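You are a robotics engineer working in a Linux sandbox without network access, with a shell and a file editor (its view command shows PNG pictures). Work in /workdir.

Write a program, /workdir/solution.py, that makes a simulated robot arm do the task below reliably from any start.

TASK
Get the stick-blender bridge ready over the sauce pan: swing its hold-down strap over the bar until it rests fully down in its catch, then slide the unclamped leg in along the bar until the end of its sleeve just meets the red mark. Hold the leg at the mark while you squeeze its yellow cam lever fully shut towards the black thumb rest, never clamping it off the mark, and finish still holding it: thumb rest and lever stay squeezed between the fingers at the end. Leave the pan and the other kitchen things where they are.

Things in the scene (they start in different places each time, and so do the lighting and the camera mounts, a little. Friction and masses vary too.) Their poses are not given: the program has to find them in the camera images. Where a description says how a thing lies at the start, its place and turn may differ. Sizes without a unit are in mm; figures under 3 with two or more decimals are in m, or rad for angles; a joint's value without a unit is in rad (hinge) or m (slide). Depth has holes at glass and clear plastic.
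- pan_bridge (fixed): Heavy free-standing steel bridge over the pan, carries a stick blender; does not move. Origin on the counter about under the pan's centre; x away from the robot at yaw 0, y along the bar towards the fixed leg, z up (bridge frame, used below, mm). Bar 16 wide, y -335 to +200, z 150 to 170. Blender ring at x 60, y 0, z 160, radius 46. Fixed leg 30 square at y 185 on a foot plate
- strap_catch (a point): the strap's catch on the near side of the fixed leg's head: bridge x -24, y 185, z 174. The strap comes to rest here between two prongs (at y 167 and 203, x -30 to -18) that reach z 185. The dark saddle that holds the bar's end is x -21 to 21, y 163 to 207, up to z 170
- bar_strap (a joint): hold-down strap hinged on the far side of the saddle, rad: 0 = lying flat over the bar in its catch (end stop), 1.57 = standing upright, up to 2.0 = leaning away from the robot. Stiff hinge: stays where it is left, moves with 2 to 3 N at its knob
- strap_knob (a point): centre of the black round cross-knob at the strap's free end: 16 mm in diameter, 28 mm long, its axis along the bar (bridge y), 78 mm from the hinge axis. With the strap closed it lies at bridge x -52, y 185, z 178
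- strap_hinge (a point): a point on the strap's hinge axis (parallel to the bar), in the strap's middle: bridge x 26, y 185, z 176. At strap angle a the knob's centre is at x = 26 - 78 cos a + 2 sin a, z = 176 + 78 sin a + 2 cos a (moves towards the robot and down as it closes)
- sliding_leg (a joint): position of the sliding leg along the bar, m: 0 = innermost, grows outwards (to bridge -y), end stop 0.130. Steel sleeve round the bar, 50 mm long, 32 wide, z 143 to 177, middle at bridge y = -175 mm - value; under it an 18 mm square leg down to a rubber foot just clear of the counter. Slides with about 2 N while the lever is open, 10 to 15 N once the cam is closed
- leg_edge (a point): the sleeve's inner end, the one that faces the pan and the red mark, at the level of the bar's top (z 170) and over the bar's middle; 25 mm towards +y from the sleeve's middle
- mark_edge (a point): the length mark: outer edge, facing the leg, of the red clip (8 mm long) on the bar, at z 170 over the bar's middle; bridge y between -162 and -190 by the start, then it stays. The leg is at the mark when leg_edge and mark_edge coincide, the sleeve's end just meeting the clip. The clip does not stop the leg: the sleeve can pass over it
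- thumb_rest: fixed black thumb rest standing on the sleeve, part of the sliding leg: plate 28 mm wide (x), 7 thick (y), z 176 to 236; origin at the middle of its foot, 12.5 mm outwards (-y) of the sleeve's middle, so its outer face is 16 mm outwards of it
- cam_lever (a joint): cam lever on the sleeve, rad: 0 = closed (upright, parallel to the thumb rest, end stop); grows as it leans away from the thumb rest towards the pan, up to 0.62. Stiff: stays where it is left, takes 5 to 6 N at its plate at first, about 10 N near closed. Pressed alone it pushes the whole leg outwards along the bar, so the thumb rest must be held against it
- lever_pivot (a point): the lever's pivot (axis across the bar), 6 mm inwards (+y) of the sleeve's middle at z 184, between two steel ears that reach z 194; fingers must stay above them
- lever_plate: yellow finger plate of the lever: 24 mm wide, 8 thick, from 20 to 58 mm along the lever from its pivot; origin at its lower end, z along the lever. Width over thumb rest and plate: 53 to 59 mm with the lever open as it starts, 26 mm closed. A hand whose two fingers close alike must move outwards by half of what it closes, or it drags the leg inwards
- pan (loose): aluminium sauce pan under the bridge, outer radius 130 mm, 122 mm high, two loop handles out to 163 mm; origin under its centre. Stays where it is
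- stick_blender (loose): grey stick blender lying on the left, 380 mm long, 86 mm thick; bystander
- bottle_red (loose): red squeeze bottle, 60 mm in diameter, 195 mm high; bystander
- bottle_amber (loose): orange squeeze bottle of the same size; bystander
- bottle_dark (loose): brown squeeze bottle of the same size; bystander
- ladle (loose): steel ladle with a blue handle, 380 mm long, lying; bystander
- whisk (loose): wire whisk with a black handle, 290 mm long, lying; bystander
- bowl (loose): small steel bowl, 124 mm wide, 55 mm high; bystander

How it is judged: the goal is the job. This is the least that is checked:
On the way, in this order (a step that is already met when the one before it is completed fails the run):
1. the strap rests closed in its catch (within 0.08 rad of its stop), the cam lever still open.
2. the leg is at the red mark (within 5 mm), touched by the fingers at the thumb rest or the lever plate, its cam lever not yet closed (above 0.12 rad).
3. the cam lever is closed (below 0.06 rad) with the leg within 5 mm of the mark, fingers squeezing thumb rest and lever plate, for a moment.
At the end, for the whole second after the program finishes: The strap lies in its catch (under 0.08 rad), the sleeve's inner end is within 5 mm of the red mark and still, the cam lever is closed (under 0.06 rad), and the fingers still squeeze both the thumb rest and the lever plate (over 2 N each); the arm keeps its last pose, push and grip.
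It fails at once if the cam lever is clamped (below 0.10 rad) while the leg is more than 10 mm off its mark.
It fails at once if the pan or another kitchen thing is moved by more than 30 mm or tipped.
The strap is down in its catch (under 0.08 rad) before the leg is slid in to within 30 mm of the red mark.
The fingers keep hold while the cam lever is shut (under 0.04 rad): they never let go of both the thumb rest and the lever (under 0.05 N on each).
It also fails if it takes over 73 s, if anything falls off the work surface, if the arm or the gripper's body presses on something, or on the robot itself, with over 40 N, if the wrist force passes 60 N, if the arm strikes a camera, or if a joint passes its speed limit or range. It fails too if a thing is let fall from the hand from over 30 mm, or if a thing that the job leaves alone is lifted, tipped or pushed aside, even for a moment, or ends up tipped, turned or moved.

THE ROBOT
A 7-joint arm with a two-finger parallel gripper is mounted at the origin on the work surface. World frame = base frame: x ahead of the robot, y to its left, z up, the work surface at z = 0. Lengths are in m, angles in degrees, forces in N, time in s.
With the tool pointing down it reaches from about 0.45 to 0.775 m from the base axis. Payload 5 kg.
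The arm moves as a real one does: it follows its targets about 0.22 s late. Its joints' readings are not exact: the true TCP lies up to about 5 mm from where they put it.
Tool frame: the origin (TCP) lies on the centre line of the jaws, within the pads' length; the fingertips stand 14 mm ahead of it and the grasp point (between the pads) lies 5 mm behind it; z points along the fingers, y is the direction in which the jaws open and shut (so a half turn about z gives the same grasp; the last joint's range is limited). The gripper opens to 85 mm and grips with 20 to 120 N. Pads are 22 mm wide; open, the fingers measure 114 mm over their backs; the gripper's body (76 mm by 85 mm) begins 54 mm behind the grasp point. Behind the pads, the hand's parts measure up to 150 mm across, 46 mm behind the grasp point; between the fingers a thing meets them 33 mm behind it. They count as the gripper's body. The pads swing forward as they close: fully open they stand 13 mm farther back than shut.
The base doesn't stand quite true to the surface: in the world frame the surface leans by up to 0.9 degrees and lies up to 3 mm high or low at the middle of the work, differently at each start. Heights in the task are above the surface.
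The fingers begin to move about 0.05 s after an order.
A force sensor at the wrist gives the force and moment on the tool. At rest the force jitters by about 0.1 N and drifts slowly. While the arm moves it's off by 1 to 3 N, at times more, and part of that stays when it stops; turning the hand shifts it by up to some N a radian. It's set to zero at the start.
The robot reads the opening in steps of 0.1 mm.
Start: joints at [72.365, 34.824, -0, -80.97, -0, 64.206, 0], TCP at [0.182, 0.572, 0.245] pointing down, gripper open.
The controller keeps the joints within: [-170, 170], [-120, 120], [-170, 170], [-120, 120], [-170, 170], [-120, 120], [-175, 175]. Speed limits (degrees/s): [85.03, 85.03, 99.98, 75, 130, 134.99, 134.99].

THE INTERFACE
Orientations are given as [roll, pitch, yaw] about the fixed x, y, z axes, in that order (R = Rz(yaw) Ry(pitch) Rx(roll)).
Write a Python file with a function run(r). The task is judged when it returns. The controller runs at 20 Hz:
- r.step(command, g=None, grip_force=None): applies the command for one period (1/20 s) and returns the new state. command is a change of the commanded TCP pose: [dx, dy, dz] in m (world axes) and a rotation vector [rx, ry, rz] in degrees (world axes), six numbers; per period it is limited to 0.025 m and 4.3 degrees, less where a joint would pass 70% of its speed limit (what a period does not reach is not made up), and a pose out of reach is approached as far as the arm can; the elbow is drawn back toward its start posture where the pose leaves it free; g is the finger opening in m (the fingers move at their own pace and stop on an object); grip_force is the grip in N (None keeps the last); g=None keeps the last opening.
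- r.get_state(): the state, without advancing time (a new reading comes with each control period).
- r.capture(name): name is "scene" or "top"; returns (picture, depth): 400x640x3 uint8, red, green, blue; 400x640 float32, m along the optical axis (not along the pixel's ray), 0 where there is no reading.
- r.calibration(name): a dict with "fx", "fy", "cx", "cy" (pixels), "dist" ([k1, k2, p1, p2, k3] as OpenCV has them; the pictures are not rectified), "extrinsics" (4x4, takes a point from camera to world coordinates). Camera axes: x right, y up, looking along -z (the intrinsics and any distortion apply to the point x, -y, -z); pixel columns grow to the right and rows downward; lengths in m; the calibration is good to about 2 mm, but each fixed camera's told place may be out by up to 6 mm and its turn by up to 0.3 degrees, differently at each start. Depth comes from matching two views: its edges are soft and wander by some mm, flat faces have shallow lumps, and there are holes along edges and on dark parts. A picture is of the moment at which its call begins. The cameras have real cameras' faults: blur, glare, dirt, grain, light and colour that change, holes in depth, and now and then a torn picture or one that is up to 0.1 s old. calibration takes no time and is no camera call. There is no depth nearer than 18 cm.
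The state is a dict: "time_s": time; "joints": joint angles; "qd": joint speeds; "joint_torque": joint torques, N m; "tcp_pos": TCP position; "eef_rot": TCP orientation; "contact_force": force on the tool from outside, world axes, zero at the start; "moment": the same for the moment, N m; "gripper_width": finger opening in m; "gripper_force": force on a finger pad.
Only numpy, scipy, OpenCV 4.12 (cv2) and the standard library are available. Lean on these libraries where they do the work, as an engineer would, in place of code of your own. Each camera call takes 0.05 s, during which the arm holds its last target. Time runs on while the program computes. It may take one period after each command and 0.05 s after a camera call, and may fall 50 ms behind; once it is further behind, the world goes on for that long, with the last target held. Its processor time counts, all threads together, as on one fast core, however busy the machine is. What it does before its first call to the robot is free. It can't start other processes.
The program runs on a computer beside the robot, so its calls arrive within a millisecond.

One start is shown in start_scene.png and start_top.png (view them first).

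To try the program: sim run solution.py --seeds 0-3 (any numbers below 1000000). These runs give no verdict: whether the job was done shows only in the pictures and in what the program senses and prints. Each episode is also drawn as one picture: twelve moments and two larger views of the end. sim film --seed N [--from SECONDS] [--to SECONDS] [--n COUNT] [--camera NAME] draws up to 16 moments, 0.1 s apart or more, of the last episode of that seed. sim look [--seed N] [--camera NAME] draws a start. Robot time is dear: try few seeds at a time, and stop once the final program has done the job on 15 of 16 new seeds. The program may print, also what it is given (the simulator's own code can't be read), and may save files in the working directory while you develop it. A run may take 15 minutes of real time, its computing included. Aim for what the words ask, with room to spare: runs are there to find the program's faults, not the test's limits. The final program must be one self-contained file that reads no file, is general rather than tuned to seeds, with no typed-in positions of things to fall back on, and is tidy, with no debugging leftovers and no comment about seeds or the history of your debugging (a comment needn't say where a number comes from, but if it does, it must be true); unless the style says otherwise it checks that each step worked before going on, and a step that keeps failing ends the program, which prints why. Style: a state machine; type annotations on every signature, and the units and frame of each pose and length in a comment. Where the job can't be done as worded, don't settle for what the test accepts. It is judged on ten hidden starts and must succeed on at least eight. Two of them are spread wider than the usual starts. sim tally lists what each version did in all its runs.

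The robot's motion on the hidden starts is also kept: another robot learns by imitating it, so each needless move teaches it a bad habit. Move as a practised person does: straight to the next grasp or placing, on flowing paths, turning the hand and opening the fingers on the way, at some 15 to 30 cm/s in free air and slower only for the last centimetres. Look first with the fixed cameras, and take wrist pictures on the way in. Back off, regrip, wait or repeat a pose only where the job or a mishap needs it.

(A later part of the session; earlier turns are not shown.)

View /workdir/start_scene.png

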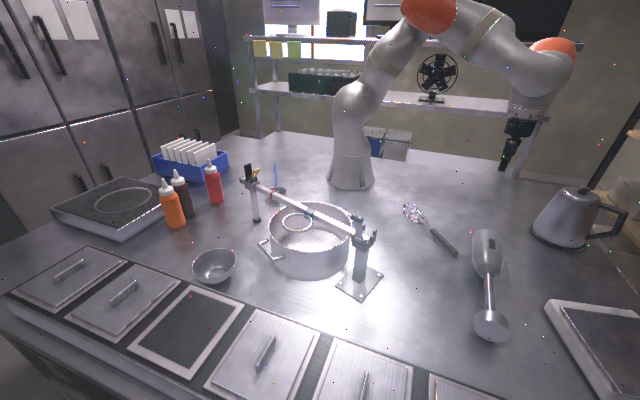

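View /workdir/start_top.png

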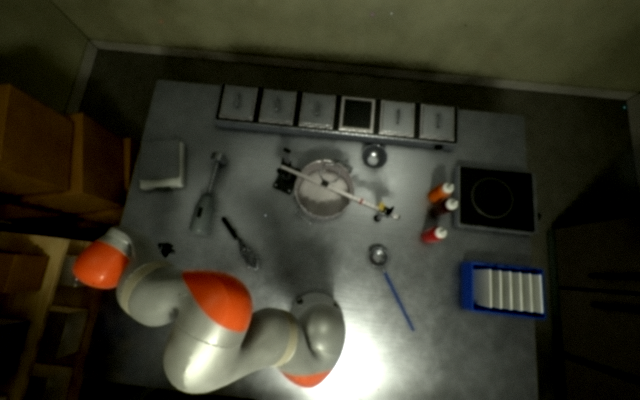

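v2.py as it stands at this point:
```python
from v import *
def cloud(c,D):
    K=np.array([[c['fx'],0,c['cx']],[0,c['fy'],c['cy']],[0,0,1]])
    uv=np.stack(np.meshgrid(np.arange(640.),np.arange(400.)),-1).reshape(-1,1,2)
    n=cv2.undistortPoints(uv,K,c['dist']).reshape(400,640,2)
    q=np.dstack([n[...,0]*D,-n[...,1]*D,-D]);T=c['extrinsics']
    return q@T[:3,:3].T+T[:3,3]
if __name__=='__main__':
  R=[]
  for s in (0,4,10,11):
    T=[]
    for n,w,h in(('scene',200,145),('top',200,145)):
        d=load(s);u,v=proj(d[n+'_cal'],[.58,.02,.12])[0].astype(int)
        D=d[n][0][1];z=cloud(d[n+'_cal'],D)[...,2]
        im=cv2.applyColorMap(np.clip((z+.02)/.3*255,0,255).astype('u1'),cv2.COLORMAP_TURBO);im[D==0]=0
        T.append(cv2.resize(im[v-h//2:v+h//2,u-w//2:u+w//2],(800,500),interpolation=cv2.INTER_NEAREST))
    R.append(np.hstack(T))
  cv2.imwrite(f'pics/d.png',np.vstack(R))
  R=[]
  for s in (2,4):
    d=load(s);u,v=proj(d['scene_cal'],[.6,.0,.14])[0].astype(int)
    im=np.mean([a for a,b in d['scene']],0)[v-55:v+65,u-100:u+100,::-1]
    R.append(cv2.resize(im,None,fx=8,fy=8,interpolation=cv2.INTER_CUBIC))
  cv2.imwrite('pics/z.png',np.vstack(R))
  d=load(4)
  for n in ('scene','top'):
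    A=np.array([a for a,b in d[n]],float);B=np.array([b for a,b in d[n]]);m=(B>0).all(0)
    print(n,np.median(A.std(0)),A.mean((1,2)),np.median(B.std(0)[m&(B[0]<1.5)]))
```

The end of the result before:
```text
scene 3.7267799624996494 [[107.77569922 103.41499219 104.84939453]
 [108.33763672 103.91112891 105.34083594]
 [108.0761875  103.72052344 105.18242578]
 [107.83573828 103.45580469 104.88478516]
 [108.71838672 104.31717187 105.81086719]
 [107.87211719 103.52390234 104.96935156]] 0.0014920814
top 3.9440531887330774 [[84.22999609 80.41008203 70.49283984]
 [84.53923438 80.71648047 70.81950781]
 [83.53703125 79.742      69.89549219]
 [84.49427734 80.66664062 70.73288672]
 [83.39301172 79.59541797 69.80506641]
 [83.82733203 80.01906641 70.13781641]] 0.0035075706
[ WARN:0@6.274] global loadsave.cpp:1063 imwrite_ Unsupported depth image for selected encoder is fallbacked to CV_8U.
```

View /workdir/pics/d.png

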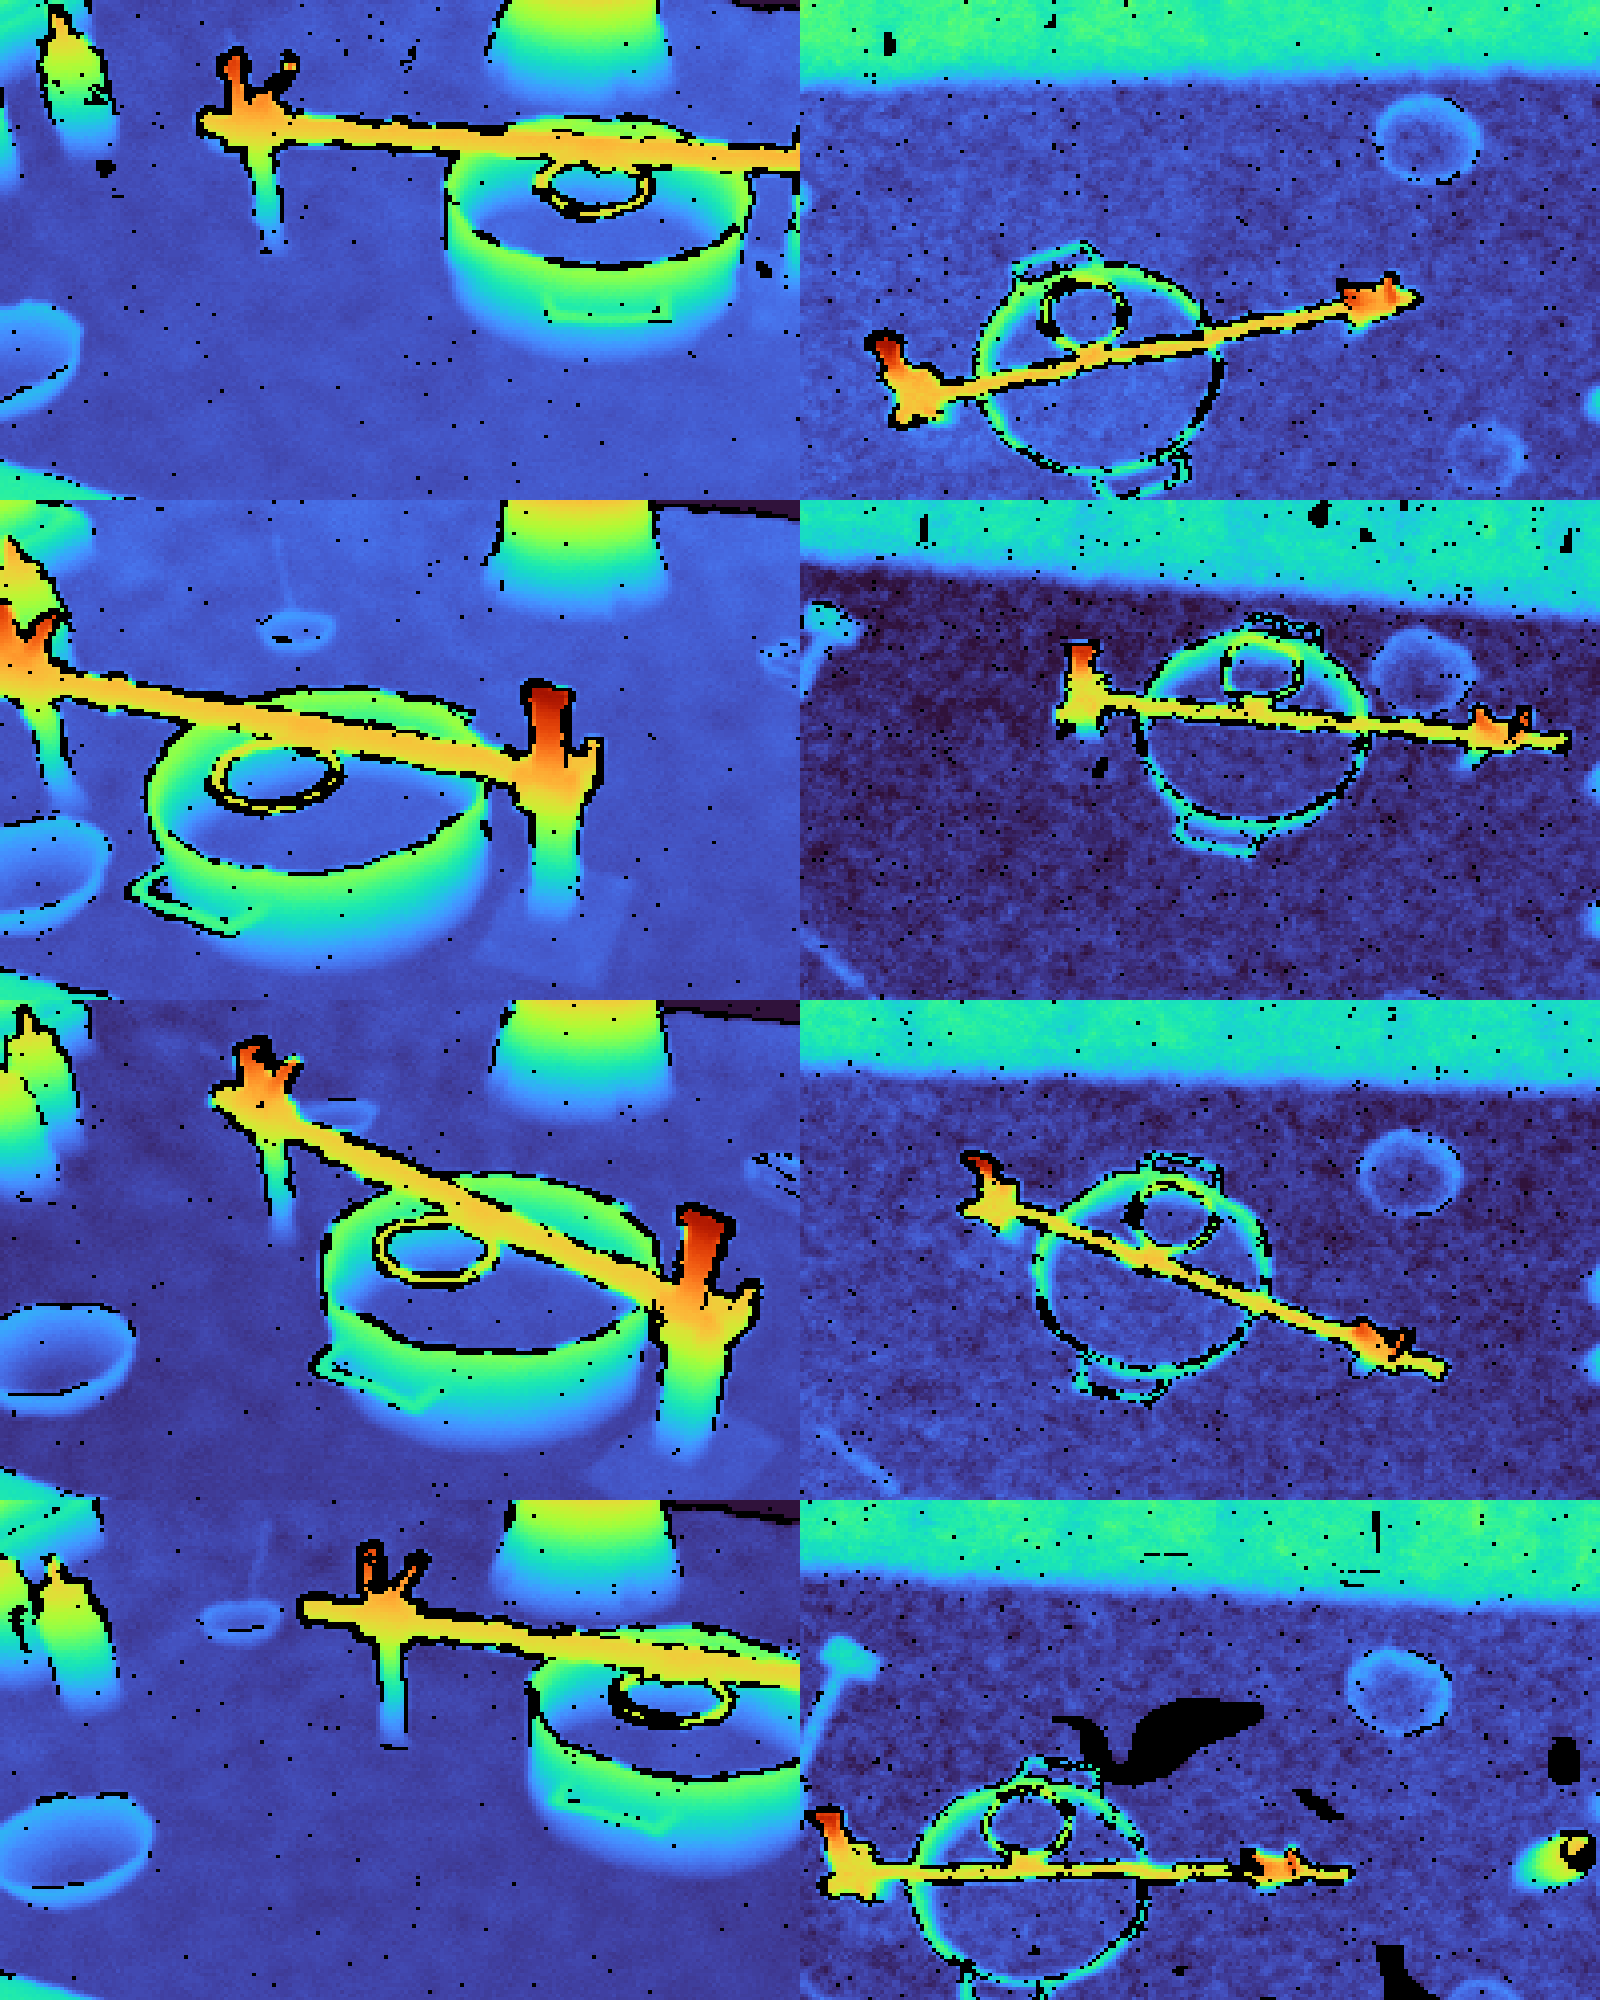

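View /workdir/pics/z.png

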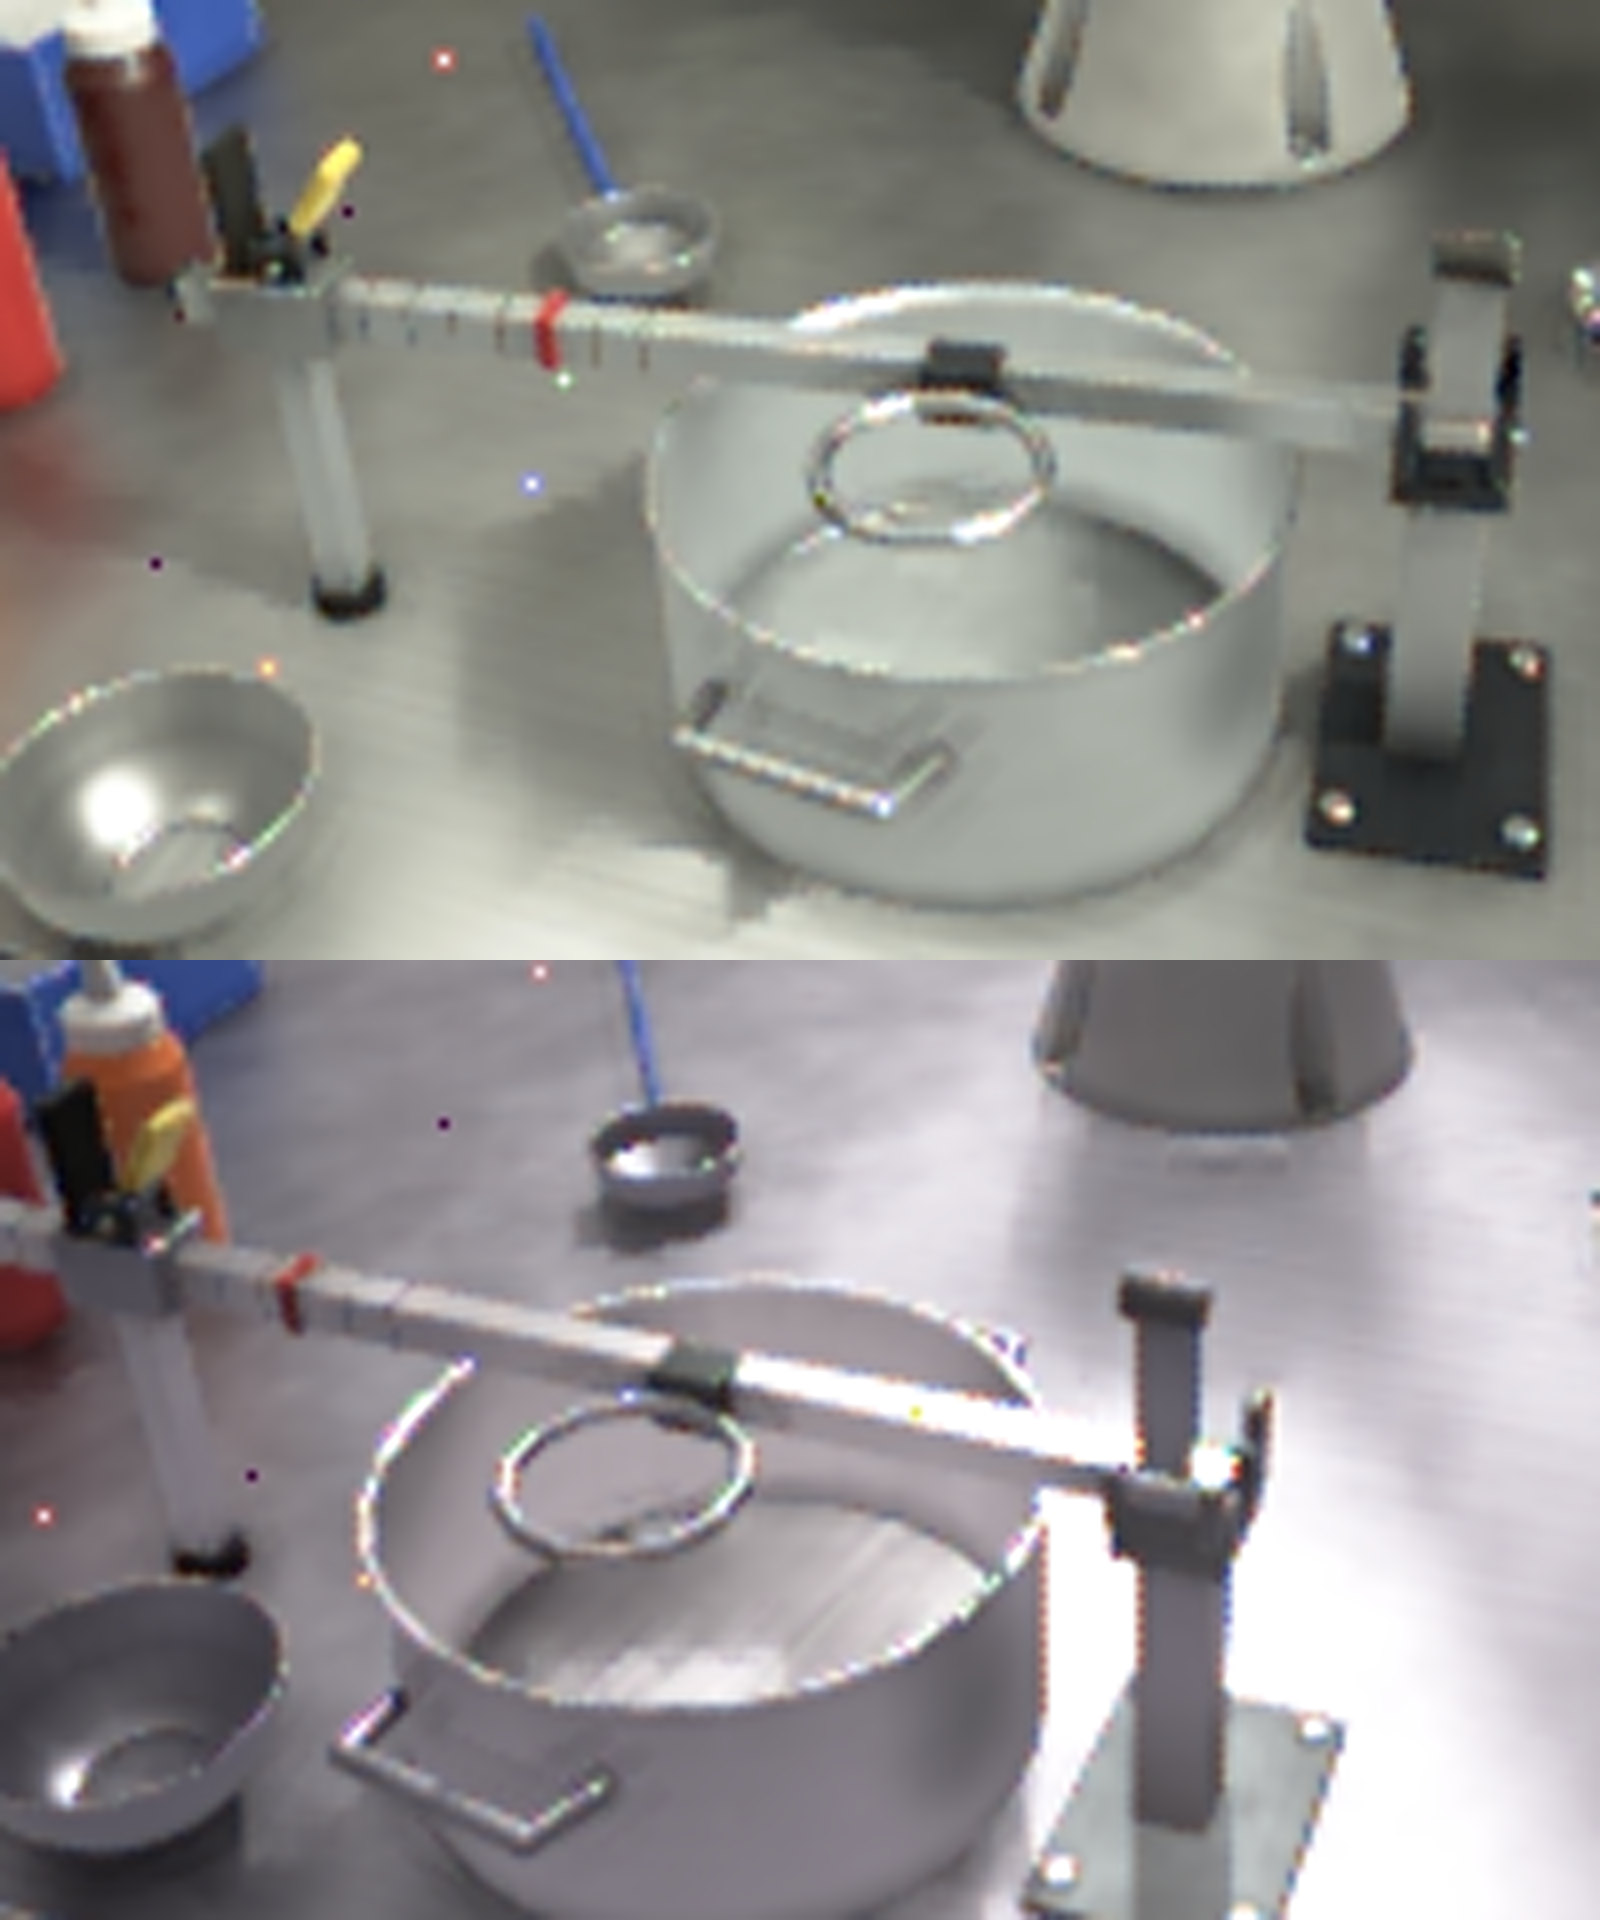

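```bash
cd /workdir; cat > p1.py <<'E'
from v2 import *
from scipy.optimize import least_squares
import time,warnings
warnings.simplefilter('ignore')
def plane(P):
    m=(P[:,0]>.25)&(P[:,0]<.78)&(abs(P[:,1])<.5)&(abs(P[:,2])<.04)
    Q=P[m][::3];A=np.c_[Q[:,0]-.55,Q[:,1],np.ones(len(Q))];c=np.array([0,0,np.median(Q[:,2])])
    for t in(.015,.008,.005,.004):
        k=abs(A@c-Q[:,2])<t;c=np.linalg.lstsq(A[k],Q[k,2],rcond=None)[0]
    return c,np.std((A@c-Q[:,2])[k])
for s in range(12):
    d=load(s);o=[]
    for n in('scene','top'):
        D=np.array([b for a,b in d[n]]);D[D==0]=np.nan;D=np.nanmedian(D,0)
        P=cloud(d[n+'_cal'],D).reshape(-1,3);P=P[np.isfinite(P[:,0])]
        c,sd=plane(P);o.append('%s tilt %5.2f %5.2f z %5.1f sd %.1f camz %.3f'%(n,*np.degrees(c[:2]),c[2]*1e3,sd*1e3,d[n+'_cal']['extrinsics'][2,3]))
    print(s,*o)
E
python3 p1.py
```

```text
0 scene tilt -0.32  0.68 z   8.0 sd 1.2 camz 0.655 top tilt -0.06  0.55 z   4.5 sd 2.0 camz 1.330
1 scene tilt -0.67  0.12 z  -6.7 sd 1.2 camz 0.603 top tilt -0.89  0.27 z  -5.0 sd 2.0 camz 1.351
2 scene tilt  0.06  0.89 z  -4.8 sd 1.3 camz 0.641 top tilt  0.31  0.57 z   3.7 sd 2.0 camz 1.352
3 scene tilt  0.96  0.13 z   0.8 sd 1.3 camz 0.647 top tilt  0.77  0.07 z   0.4 sd 2.0 camz 1.349
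4 scene tilt -0.66 -0.09 z   6.9 sd 1.3 camz 0.633 top tilt -0.61 -0.20 z  -8.3 sd 2.0 camz 1.357
5 scene tilt -0.15  0.64 z   2.6 sd 1.2 camz 0.639 top tilt  0.13  0.79 z  -4.2 sd 1.9 camz 1.339
6 scene tilt -0.57  0.16 z   1.9 sd 1.3 camz 0.638 top tilt -0.62 -0.08 z   6.7 sd 2.0 camz 1.346
7 scene tilt  0.16  0.75 z   1.1 sd 1.2 camz 0.621 top tilt  0.54  0.64 z   2.4 sd 2.0 camz 1.332
8 scene tilt -0.19 -0.30 z  -2.1 sd 1.3 camz 0.607 top tilt -0.37 -0.03 z   0.9 sd 2.0 camz 1.345
9 scene tilt -0.54 -0.06 z  -5.0 sd 1.3 camz 0.614 top tilt -0.55 -0.32 z  -4.7 sd 2.0 camz 1.355
10 scene tilt -0.50  0.42 z  -0.2 sd 1.3 camz 0.630 top tilt -0.67  0.51 z  -3.3 sd 2.0 camz 1.362
11 scene tilt  0.15 -0.37 z   0.3 sd 1.2 camz 0.636 top tilt  0.03 -0.27 z  -0.6 sd 2.0 camz 1.355
```

```bash
cd /workdir; cat > per.py <<'E'
from __future__ import annotations

from dataclasses import dataclass, replace
from enum import Enum, auto
from typing import Any, Callable

import cv2
import numpy as np
from scipy import ndimage, optimize, special
from scipy.interpolate import CubicSpline
from scipy.spatial.transform import Rotation

Array = np.ndarray

# ---- The bridge. All lengths in m, bridge frame; a box is (x0, x1, y0, y1, z0, z1). ----
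BAR = (-0.008, 0.008, -0.335, 0.200, 0.150, 0.170)
SADDLE = (-0.021, 0.021, 0.163, 0.207, 0.140, 0.170)
FIXED_LEG = (-0.015, 0.015, 0.170, 0.200, 0.0, 0.150)
HINGE = np.array([0.026, 0.185, 0.176])
KNOB_ARM, KNOB_OFFSET, KNOB_RADIUS = 0.078, 0.002, 0.008
MARK_RANGE = (-0.190, -0.162)  # where the clip's outer edge may lie along y
CLIP_LENGTH = 0.008
# Parts of the strap, from the hinge: x along the strap, z across it.
STRAP = (0.0, 0.078, -0.011, 0.011, -0.002, 0.002)
KNOB = (0.071, 0.085, -0.014, 0.014, -0.005, 0.009)
# Parts of the sliding leg, y from the sleeve's middle.
SLEEVE = (-0.016, 0.016, -0.025, 0.025, 0.143, 0.177)
COLUMN = (-0.009, 0.009, -0.009, 0.009, 0.0, 0.143)
THUMB_REST = (-0.014, 0.014, -0.016, -0.009, 0.176, 0.236)
EARS = (-0.014, 0.014, -0.002, 0.014, 0.176, 0.194)
PIVOT = np.array([0.0, 0.006, 0.184])
LEVER = (-0.012, 0.012, -0.004, 0.004, 0.0, 0.058)  # from the pivot, z along the lever
LEVER_OPEN = 0.55  # rad, usual lean of the open lever
LEG_RANGE = (-0.305, -0.175)  # travel of the sleeve's middle along y


class StepFailed(Exception):
    """A step did not work; the message says why."""


@dataclass(frozen=True)
class Frame:
    """A pose in the world frame: rotation matrix and origin (m)."""

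    rot: Array
    origin: Array

    def to_world(self, local: Array) -> Array:
        """Points of this frame (m) in the world frame (m)."""
        return np.asarray(local) @ self.rot.T + self.origin

    def to_local(self, world: Array) -> Array:
        """World points (m) in this frame (m)."""
        return (np.asarray(world) - self.origin) @ self.rot

    def moved(self, x: float, y: float, z: float, yaw: float) -> Frame:
        """This frame shifted along its own axes (m) and turned about its z (rad)."""
        turn = Rotation.from_euler("z", yaw).as_matrix()
        return Frame(self.rot @ turn, self.to_world([x, y, z]))


class Camera:
    """A fixed camera with its calibration."""

    def __init__(self, robot: Any, name: str) -> None:
        self.robot, self.name = robot, name
        cal = robot.calibration(name)
        self.matrix = np.array([[cal["fx"], 0, cal["cx"]], [0, cal["fy"], cal["cy"]], [0, 0, 1.0]])
        self.dist = np.asarray(cal["dist"], float)
        pose = np.asarray(cal["extrinsics"], float)
        self.frame = Frame(pose[:3, :3] * [1, -1, -1], pose[:3, 3])  # OpenCV's axes, world frame

    def look(self, count: int) -> tuple[Array, Array]:
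        """Median picture and depth (m, 0 = none) of an odd count of frames: drops torn ones."""
        pictures, depths = zip(*(self.robot.capture(self.name) for _ in range(count)))
        return median_of(list(pictures)).astype(np.float32), median_of(list(depths))

    def cloud(self, depth: Array) -> Array:
        """The depth readings as points (m, world frame)."""
        rows, cols = np.nonzero((depth > 0) & (depth < 1.7))
        pixels = np.stack([cols, rows], 1).astype(np.float32)[:, None]
        rays = cv2.undistortPoints(pixels, self.matrix, self.dist)[:, 0]
        return self.frame.to_world(np.c_[rays, np.ones(len(rays))] * depth[rows, cols, None])

    def project(self, points: Array) -> Array:
        """Pixel (column, row) of points (m, world frame) of any array shape."""
        local = self.frame.to_local(points.reshape(-1, 3))
        pixels = cv2.projectPoints(local, np.zeros(3), np.zeros(3), self.matrix, self.dist)[0]
        return pixels.reshape(*points.shape[:-1], 2)

    def sample(self, picture: Array, grid: Array) -> Array:
        """The picture's values at a two-dimensional grid of points (m, world frame)."""
        pixels = self.project(grid).astype(np.float32)
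        return cv2.remap(picture, pixels, None, cv2.INTER_CUBIC, borderMode=cv2.BORDER_REPLICATE)


def median_of(frames: list[Array]) -> Array:
    """Pixelwise median of a few frames, by exchange sort (much faster here than np.median)."""
    for end in range(len(frames) - 1, len(frames) // 2 - 1, -1):
        for i in range(end):
            a, b = frames[i], frames[i + 1]
            frames[i], frames[i + 1] = np.minimum(a, b), np.maximum(a, b)
    return frames[len(frames) // 2]


def box_distance(points: Array, box: tuple[float, ...]) -> Array:
    """Signed distance (m) of points from a box in the same frame."""
    low, high = np.array(box[0::2]), np.array(box[1::2])
    beyond = np.maximum(low - points, points - high)
    return np.linalg.norm(np.maximum(beyond, 0), axis=-1) + np.minimum(beyond.max(-1), 0)


def strap_distance(points: Array, angle: float) -> Array:
    """Distance (m) of points (m, bridge frame) from the strap standing at an angle (rad)."""
    c, s = np.cos(angle), np.sin(angle)
    local = (points - HINGE) @ np.array([[-c, 0, s], [0, 1, 0], [s, 0, c]])
    return np.minimum(box_distance(local, STRAP), box_distance(local, KNOB))


def leg_distance(points: Array, leg_y: float) -> Array:
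    """Distance (m) of points (m, bridge frame) from the leg with its sleeve's middle at leg_y."""
    local = points - [0, leg_y, 0]
    c, s = np.cos(LEVER_OPEN), np.sin(LEVER_OPEN)
    on_lever = (local - PIVOT) @ np.array([[1, 0, 0], [0, c, s], [0, -s, c]])
    parts = [box_distance(local, box) for box in (SLEEVE, COLUMN, THUMB_REST, EARS)]
    return np.min(parts + [box_distance(on_lever, LEVER)], axis=0)


def find_counter(cloud: Array) -> Frame:
    """The counter's plane, from points (m, world frame), as a frame with z along its normal."""
    x, y, z = cloud.T
    near = cloud[(x > 0.25) & (x < 0.78) & (abs(y) < 0.5) & (abs(z) < 0.04)][::5]
    if len(near) < 300:
        raise StepFailed("the counter is not seen")
    design = np.c_[near[:, :2], np.ones(len(near))]
    plane = np.array([0, 0, np.median(near[:, 2])])
    for band in (0.015, 0.008, 0.005, 0.004):
        on = abs(design @ plane - near[:, 2]) < band
        plane = np.linalg.lstsq(design[on], near[on, 2], rcond=None)[0]
    lean = Rotation.from_rotvec([plane[1], -plane[0], 0]).as_matrix()
    return Frame(lean, np.array([0, 0, plane[2]]))


def find_bar(cloud: Array, counter: Frame) -> Frame:
    """Rough bridge frame, from the longest straight run of points at the bar's height."""
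    cell = 0.005  # m
    local = counter.to_local(cloud)
    x, y, z = local.T
    level = local[(x > 0.25) & (x < 1.0) & (abs(y) < 0.6) & (z > 0.148) & (z < 0.180), :2]
    cells = np.unique(np.round(level / cell), axis=0) * cell
    if len(cells) < 100:
        raise StepFailed("the bar is not seen")
    best = (0, 0.0, 0.0)  # cells on the line, its yaw (rad), its distance from the base (m)
    for yaw in np.radians(np.arange(-70, 70, 0.5)):
        across = cells @ [np.cos(yaw), np.sin(yaw)]
        votes = np.convolve(np.bincount(np.round(across / cell + 200).astype(int)), np.ones(3), "same")
        best = max(best, (votes.max(), yaw, (votes.argmax() - 200) * cell))
    _, yaw, offset = best
    across, along = cells @ [np.cos(yaw), np.sin(yaw)], cells @ [-np.sin(yaw), np.cos(yaw)]
    filled = np.zeros(600)
    filled[np.round(along[abs(across - offset) < 0.014] / cell + 300).astype(int)] = 1
    length = round((SADDLE[3] - BAR[2]) / cell)
    cover = np.convolve(filled, np.r_[-np.ones(4), np.ones(length), -np.ones(4)], "same")
    if cover.max() < 0.7 * length:
        raise StepFailed("nothing as long as the bar is seen")
    middle = (cover.argmax() - 300) * cell
    return counter.moved(0, 0, 0, yaw).moved(offset, middle - (SADDLE[3] + BAR[2]) / 2, 0, 0)


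@dataclass(frozen=True)
class Bridge:
    """The bridge as one camera sees it."""

    frame: Frame  # bridge frame in the world frame
    strap: float  # rad
    leg_y: float  # m, bridge frame: the sleeve's middle


def best_match(distance: Callable[[float], Array], candidates: Array) -> tuple[float, float]:
    """The candidate that brings most points near a part, and the soft count of those points."""
    counts = [np.exp(-((distance(c) / 0.004) ** 2)).sum() for c in candidates]
    return float(candidates[np.argmax(counts)]), float(max(counts))


def find_bridge(cloud: Array) -> Bridge:
    """Fit the bridge's model to one camera's points (m, world frame)."""
    rough = find_bar(cloud, find_counter(cloud))
    local = rough.to_local(cloud)
    x, y, z = local.T
    head = (abs(y - HINGE[1]) < 0.035) & (x > -0.07) & (x < 0.09) & (z > 0.03) & (z < 0.28)
    span = (abs(x) < 0.025) & (y > BAR[2] - 0.015) & (y < SADDLE[2]) & (z < 0.25)
    span &= (z > 0.14) | ((y < LEG_RANGE[1]) & (z > 0.03))
    on_strap, on_leg = local[head & (z > 0.195)], local[span & (y < -0.13) & (abs(z - 0.16) > 0.02)]
    strap, strap_seen = best_match(lambda a: strap_distance(on_strap, a), np.arange(0.3, 2.05, 0.05))
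    leg_y, leg_seen = best_match(lambda v: leg_distance(on_leg, v), np.arange(*LEG_RANGE, 0.004))
    if min(strap_seen, leg_seen) < 5:
        raise StepFailed("the strap or the sliding leg is not seen")
    points = cloud[head | span]

    def misfit(p: Array) -> Array:
        q = rough.moved(*p[:4]).to_local(points)
        parts = [box_distance(q, box) for box in (BAR, SADDLE, FIXED_LEG)]
        return np.min(parts + [strap_distance(q, p[4]), leg_distance(q, p[5])], axis=0)

    fit = optimize.least_squares(misfit, [0, 0, 0, 0, strap, leg_y], loss="cauchy", f_scale=0.002,
                                 x_scale=[1, 1, 1, 4, 15, 1], ftol=1e-4, max_nfev=15)
    if np.median(abs(fit.fun)) > 0.004:
        raise StepFailed("the bridge's model does not fit the depth")
    return Bridge(rough.moved(*fit.x[:4]), float(fit.x[4]), float(fit.x[5]))
E
cat > t1.py <<'E'
from per import *
import pickle,time
class Fake:
    def __init__(s,d): s.d=d if isinstance(d,dict) else pickle.load(open(f'data/s{d}.pkl','rb'));s.i=0
    def calibration(s,n): return s.d[n+'_cal']
    def capture(s,n): s.i+=1;return s.d[n][s.i%len(s.d[n])]
if __name__=='__main__':
  T=[]
  for s in range(12):
    r=Fake(s);B=[]
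    for n in('scene','top'):
        t=time.process_time();c=Camera(r,n);im,D=c.look(5);cl=c.cloud(D);b=find_bridge(cl);B.append(b)
        print(s,n,np.round(b.frame.origin*1e3,1),'yaw %.2f strap %.3f leg %.1f dz %.1f t %.2f'%(np.degrees(np.arctan2(b.frame.rot[1,0],b.frame.rot[0,0])),b.strap,b.leg_y*1e3,find_counter(cl).to_local(b.frame.origin)[2]*1e3,time.process_time()-t))
        if n=='scene':
            Y,Z=np.meshgrid(np.arange(-.345,-.135,.0004),np.arange(.25,-.01,-.0005))
            I=c.sample(im,b.frame.to_world(np.stack([Y*0+.009,Y,Z],-1)));I=np.clip(I*130/I.mean(),0,255).astype('u1')[...,::-1].copy()
            for box in(BAR,SLEEVE,COLUMN,THUMB_REST):
                o=0 if box is BAR else b.leg_y
                for y in box[2:4]:
                  for z in box[4:]:
                    for x in box[:2]:
                      C=b.frame.to_local(c.frame.origin);p=np.array([x,y+o,z]);p=C+(p-C)*(.009-C[0])/(x-C[0])
                      cv2.circle(I,(int((p[1]+.345)/.0004),int((.25-p[2])/.0005)),2,(0,255,0),-1)
            T.append(I)
    k=[np.array([.05,.185,.25]),np.array([0,-.27,.22])]
    print('   diff knob/leg',*[np.round(B[0].frame.to_local(B[1].frame.to_world(p))*1e3-p*1e3,1) for p in k],'reach',[round(np.hypot(*B[0].frame.to_world(p)[:2]),3) for p in([.09,.185,.24],[-.052,.185,.2],[0,B[0].leg_y,.22],[0,-.19,.22])])
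  cv2.imwrite('pics/r.png',np.vstack([np.hstack(T[i:i+4]) for i in range(0,12,4)]))
E
OMP_NUM_THREADS=1 python3 t1.py
```

View /workdir/pics/r.png

```text
0 scene [430.3 133.4   8.3] yaw 12.15 strap 1.805 leg -294.4 dz -2.0 t 0.57
0 top [438.8 137.2   3. ] yaw 12.50 strap 1.794 leg -294.9 dz -3.0 t 0.20
   diff knob/leg [ 7.   3.  -5.7] [ 9.9  2.6 -4.4] reach [np.float64(0.583), np.float64(0.455), np.float64(0.518), np.float64(0.475)]
1 scene [442.7 199.8  -6.4] yaw 29.27 strap 1.535 leg -249.8 dz -1.4 t 0.22
1 top [438.9 212.2  -4.5] yaw 29.55 strap 1.587 leg -253.8 dz -2.3 t 0.11
   diff knob/leg [ 2.5 11.9  2.5] [ 4.6 11.8  0.7] reach [np.float64(0.593), np.float64(0.456), np.float64(0.568), np.float64(0.539)]
2 scene [555.   47.9  -5.8] yaw 7.53 strap 1.623 leg -285.4 dz -1.7 t 0.29
2 top [564.9  47.8   1.2] yaw 8.03 strap 1.554 leg -287.2 dz -3.2 t 0.11
   diff knob/leg [7.3 0.6 6. ] [11.4  0.   8.6] reach [np.float64(0.664), np.float64(0.528), np.float64(0.638), np.float64(0.597)]
3 scene [498.9  44.4  -2.5] yaw -14.82 strap 1.708 leg -278.4 dz -2.6 t 0.20
3 top [496.3  43.7  -2.8] yaw -14.76 strap 1.758 leg -282.1 dz -2.8 t 0.12
   diff knob/leg [-1.7 -1.  -0.7] [-1.4 -1.1  0.1] reach [np.float64(0.66), np.float64(0.546), np.float64(0.48), np.float64(0.468)]
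Traceback (most recent call last):
  File "/workdir/t1.py", line 12, in <module>
    t=time.process_time();c=Camera(r,n);im,D=c.look(5);cl=c.cloud(D);b=find_bridge(cl);B.append(b)
                                                                       ~~~~~~~~~~~^^^^
  File "/workdir/per.py", line 197, in find_bridge
    raise StepFailed("the strap or the sliding leg is not seen")
per.StepFailed: the strap or the sliding leg is not seen
```

```text
The path /workdir/pics/r.png does not exist. Please provide a valid path.
```

```bash
cd /workdir; cat > t2.py <<'E'
from t1 import *
T=[]
for s,n in((4,'scene'),(4,'top'),(0,'scene'),(0,'top')):
    c=Camera(Fake(s),n);im,D=c.look(5);cl=c.cloud(D);k=find_counter(cl);f=find_bar(cl,k);print(f.origin,f.rot[:,0])
    L=k.to_local(cl);L=L[(L[:,2]>.1)&(L[:,2]<.28)];L=L[np.argsort(L[:,2])];I=np.zeros((600,800,3),'u1')
    col=cv2.applyColorMap(((L[:,2]-.1)/.18*255).astype('u1')[:,None],cv2.COLORMAP_TURBO)[:,0]
    for p,cc in zip(L,col): cv2.circle(I,(int(400-p[1]*650),int((1.1-p[0])*650)),1,cc.tolist(),-1)
    T.append(I)
cv2.imwrite('pics/r.png',np.vstack([np.hstack(T[:2]),np.hstack(T[2:])]))
E
python3 t2.py
```

View /workdir/pics/r.png

```text
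[ 0.62905993 -0.05699349  0.00611071] [ 0.99978141 -0.0174612  -0.01149976]
[ 0.62420399 -0.03736453 -0.00872586] [ 0.99960527 -0.02619498 -0.01015494]
[0.43798583 0.12786194 0.01017495] [ 0.97813989  0.20792861 -0.0028387 ]
[0.44168676 0.13172852 0.00591229] [0.97437026 0.22494153 0.00197659]
```

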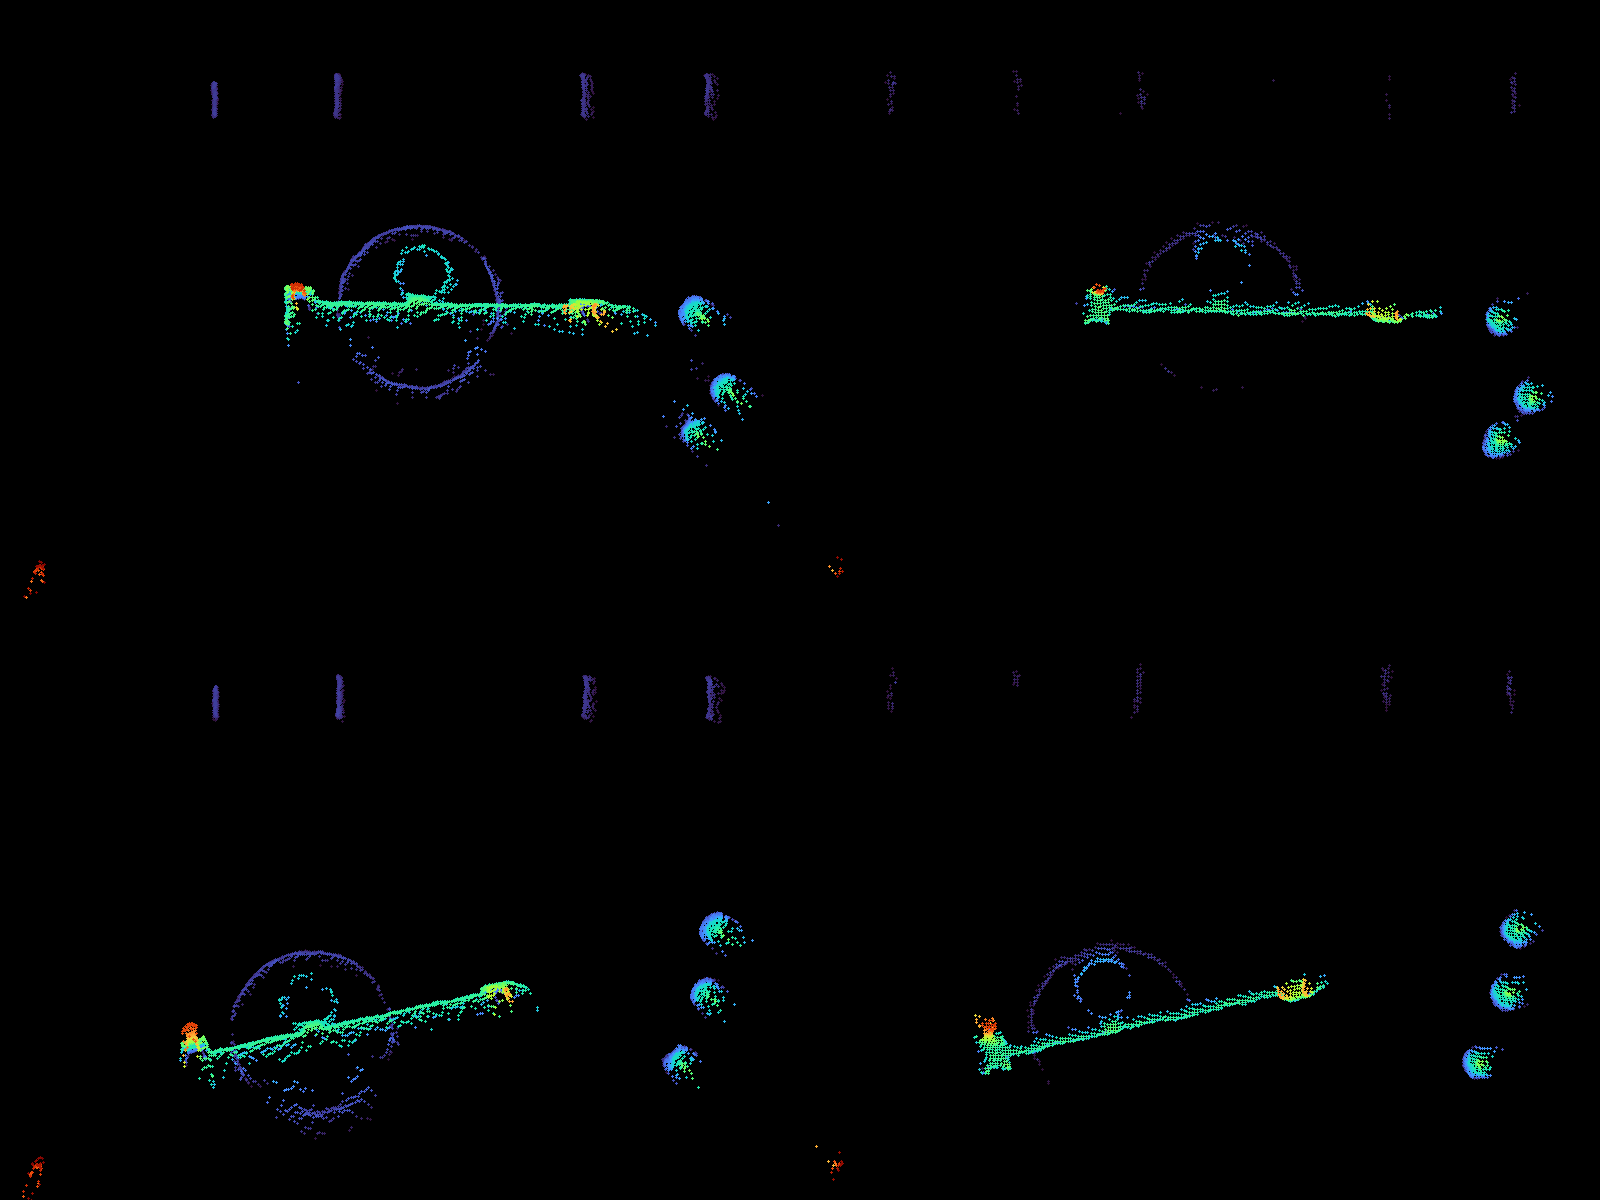

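```bash
cd /workdir; python3 - <<'E'
s=open('per.py').read()
s=s.replace('''        """The depth readings as points (m, world frame)."""
        rows, cols = np.nonzero((depth > 0) & (depth < 1.7))
''','''        """The depth readings as points (m, world frame), less those smeared out behind edges."""
        nearest = cv2.erode(np.where(depth > 0, depth, np.float32(9)), np.ones((3, 3), np.uint8))
        rows, cols = np.nonzero((depth > 0) & (depth < 1.7) & (depth - nearest < 0.015))
''')
s=s.replace('''    cover = np.convolve(filled, np.r_[-np.ones(4), np.ones(length), -np.ones(4)], "same")
    if cover.max() < 0.7 * length:
        raise StepFailed("nothing as long as the bar is seen")
    middle = (cover.argmax() - 300) * cell
    return counter.moved(0, 0, 0, yaw).moved(offset, middle - (SADDLE[3] + BAR[2]) / 2, 0, 0)
''','''    # The saddle's end, with free space beyond it, counts most: bottles may adjoin the other end.
    cover = np.correlate(filled, np.r_[np.ones(length - 6), np.full(6, 3), np.full(6, -3)], "valid")
    if cover.max() < 0.7 * length:
        raise StepFailed("nothing as long as the bar is seen")
    end = (cover.argmax() + length - 1 - 300) * cell
    return counter.moved(0, 0, 0, yaw).moved(offset, end - SADDLE[3], 0, 0)
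''')
open('per.py','w').write(s)
E
sed -i 's/round(np.hypot(\*B\[0\].frame.to_world(p)\[:2\]),3)/round(float(np.hypot(*B[0].frame.to_world(p)[:2])),3)/' t1.py; OMP_NUM_THREADS=1 python3 t1.py
```

View /workdir/pics/r.png

```text
Traceback (most recent call last):
  File "/workdir/t1.py", line 12, in <module>
    t=time.process_time();c=Camera(r,n);im,D=c.look(5);cl=c.cloud(D);b=find_bridge(cl);B.append(b)
                                                                       ~~~~~~~~~~~^^^^
  File "/workdir/per.py", line 199, in find_bridge
    raise StepFailed("the strap or the sliding leg is not seen")
per.StepFailed: the strap or the sliding leg is not seen
```

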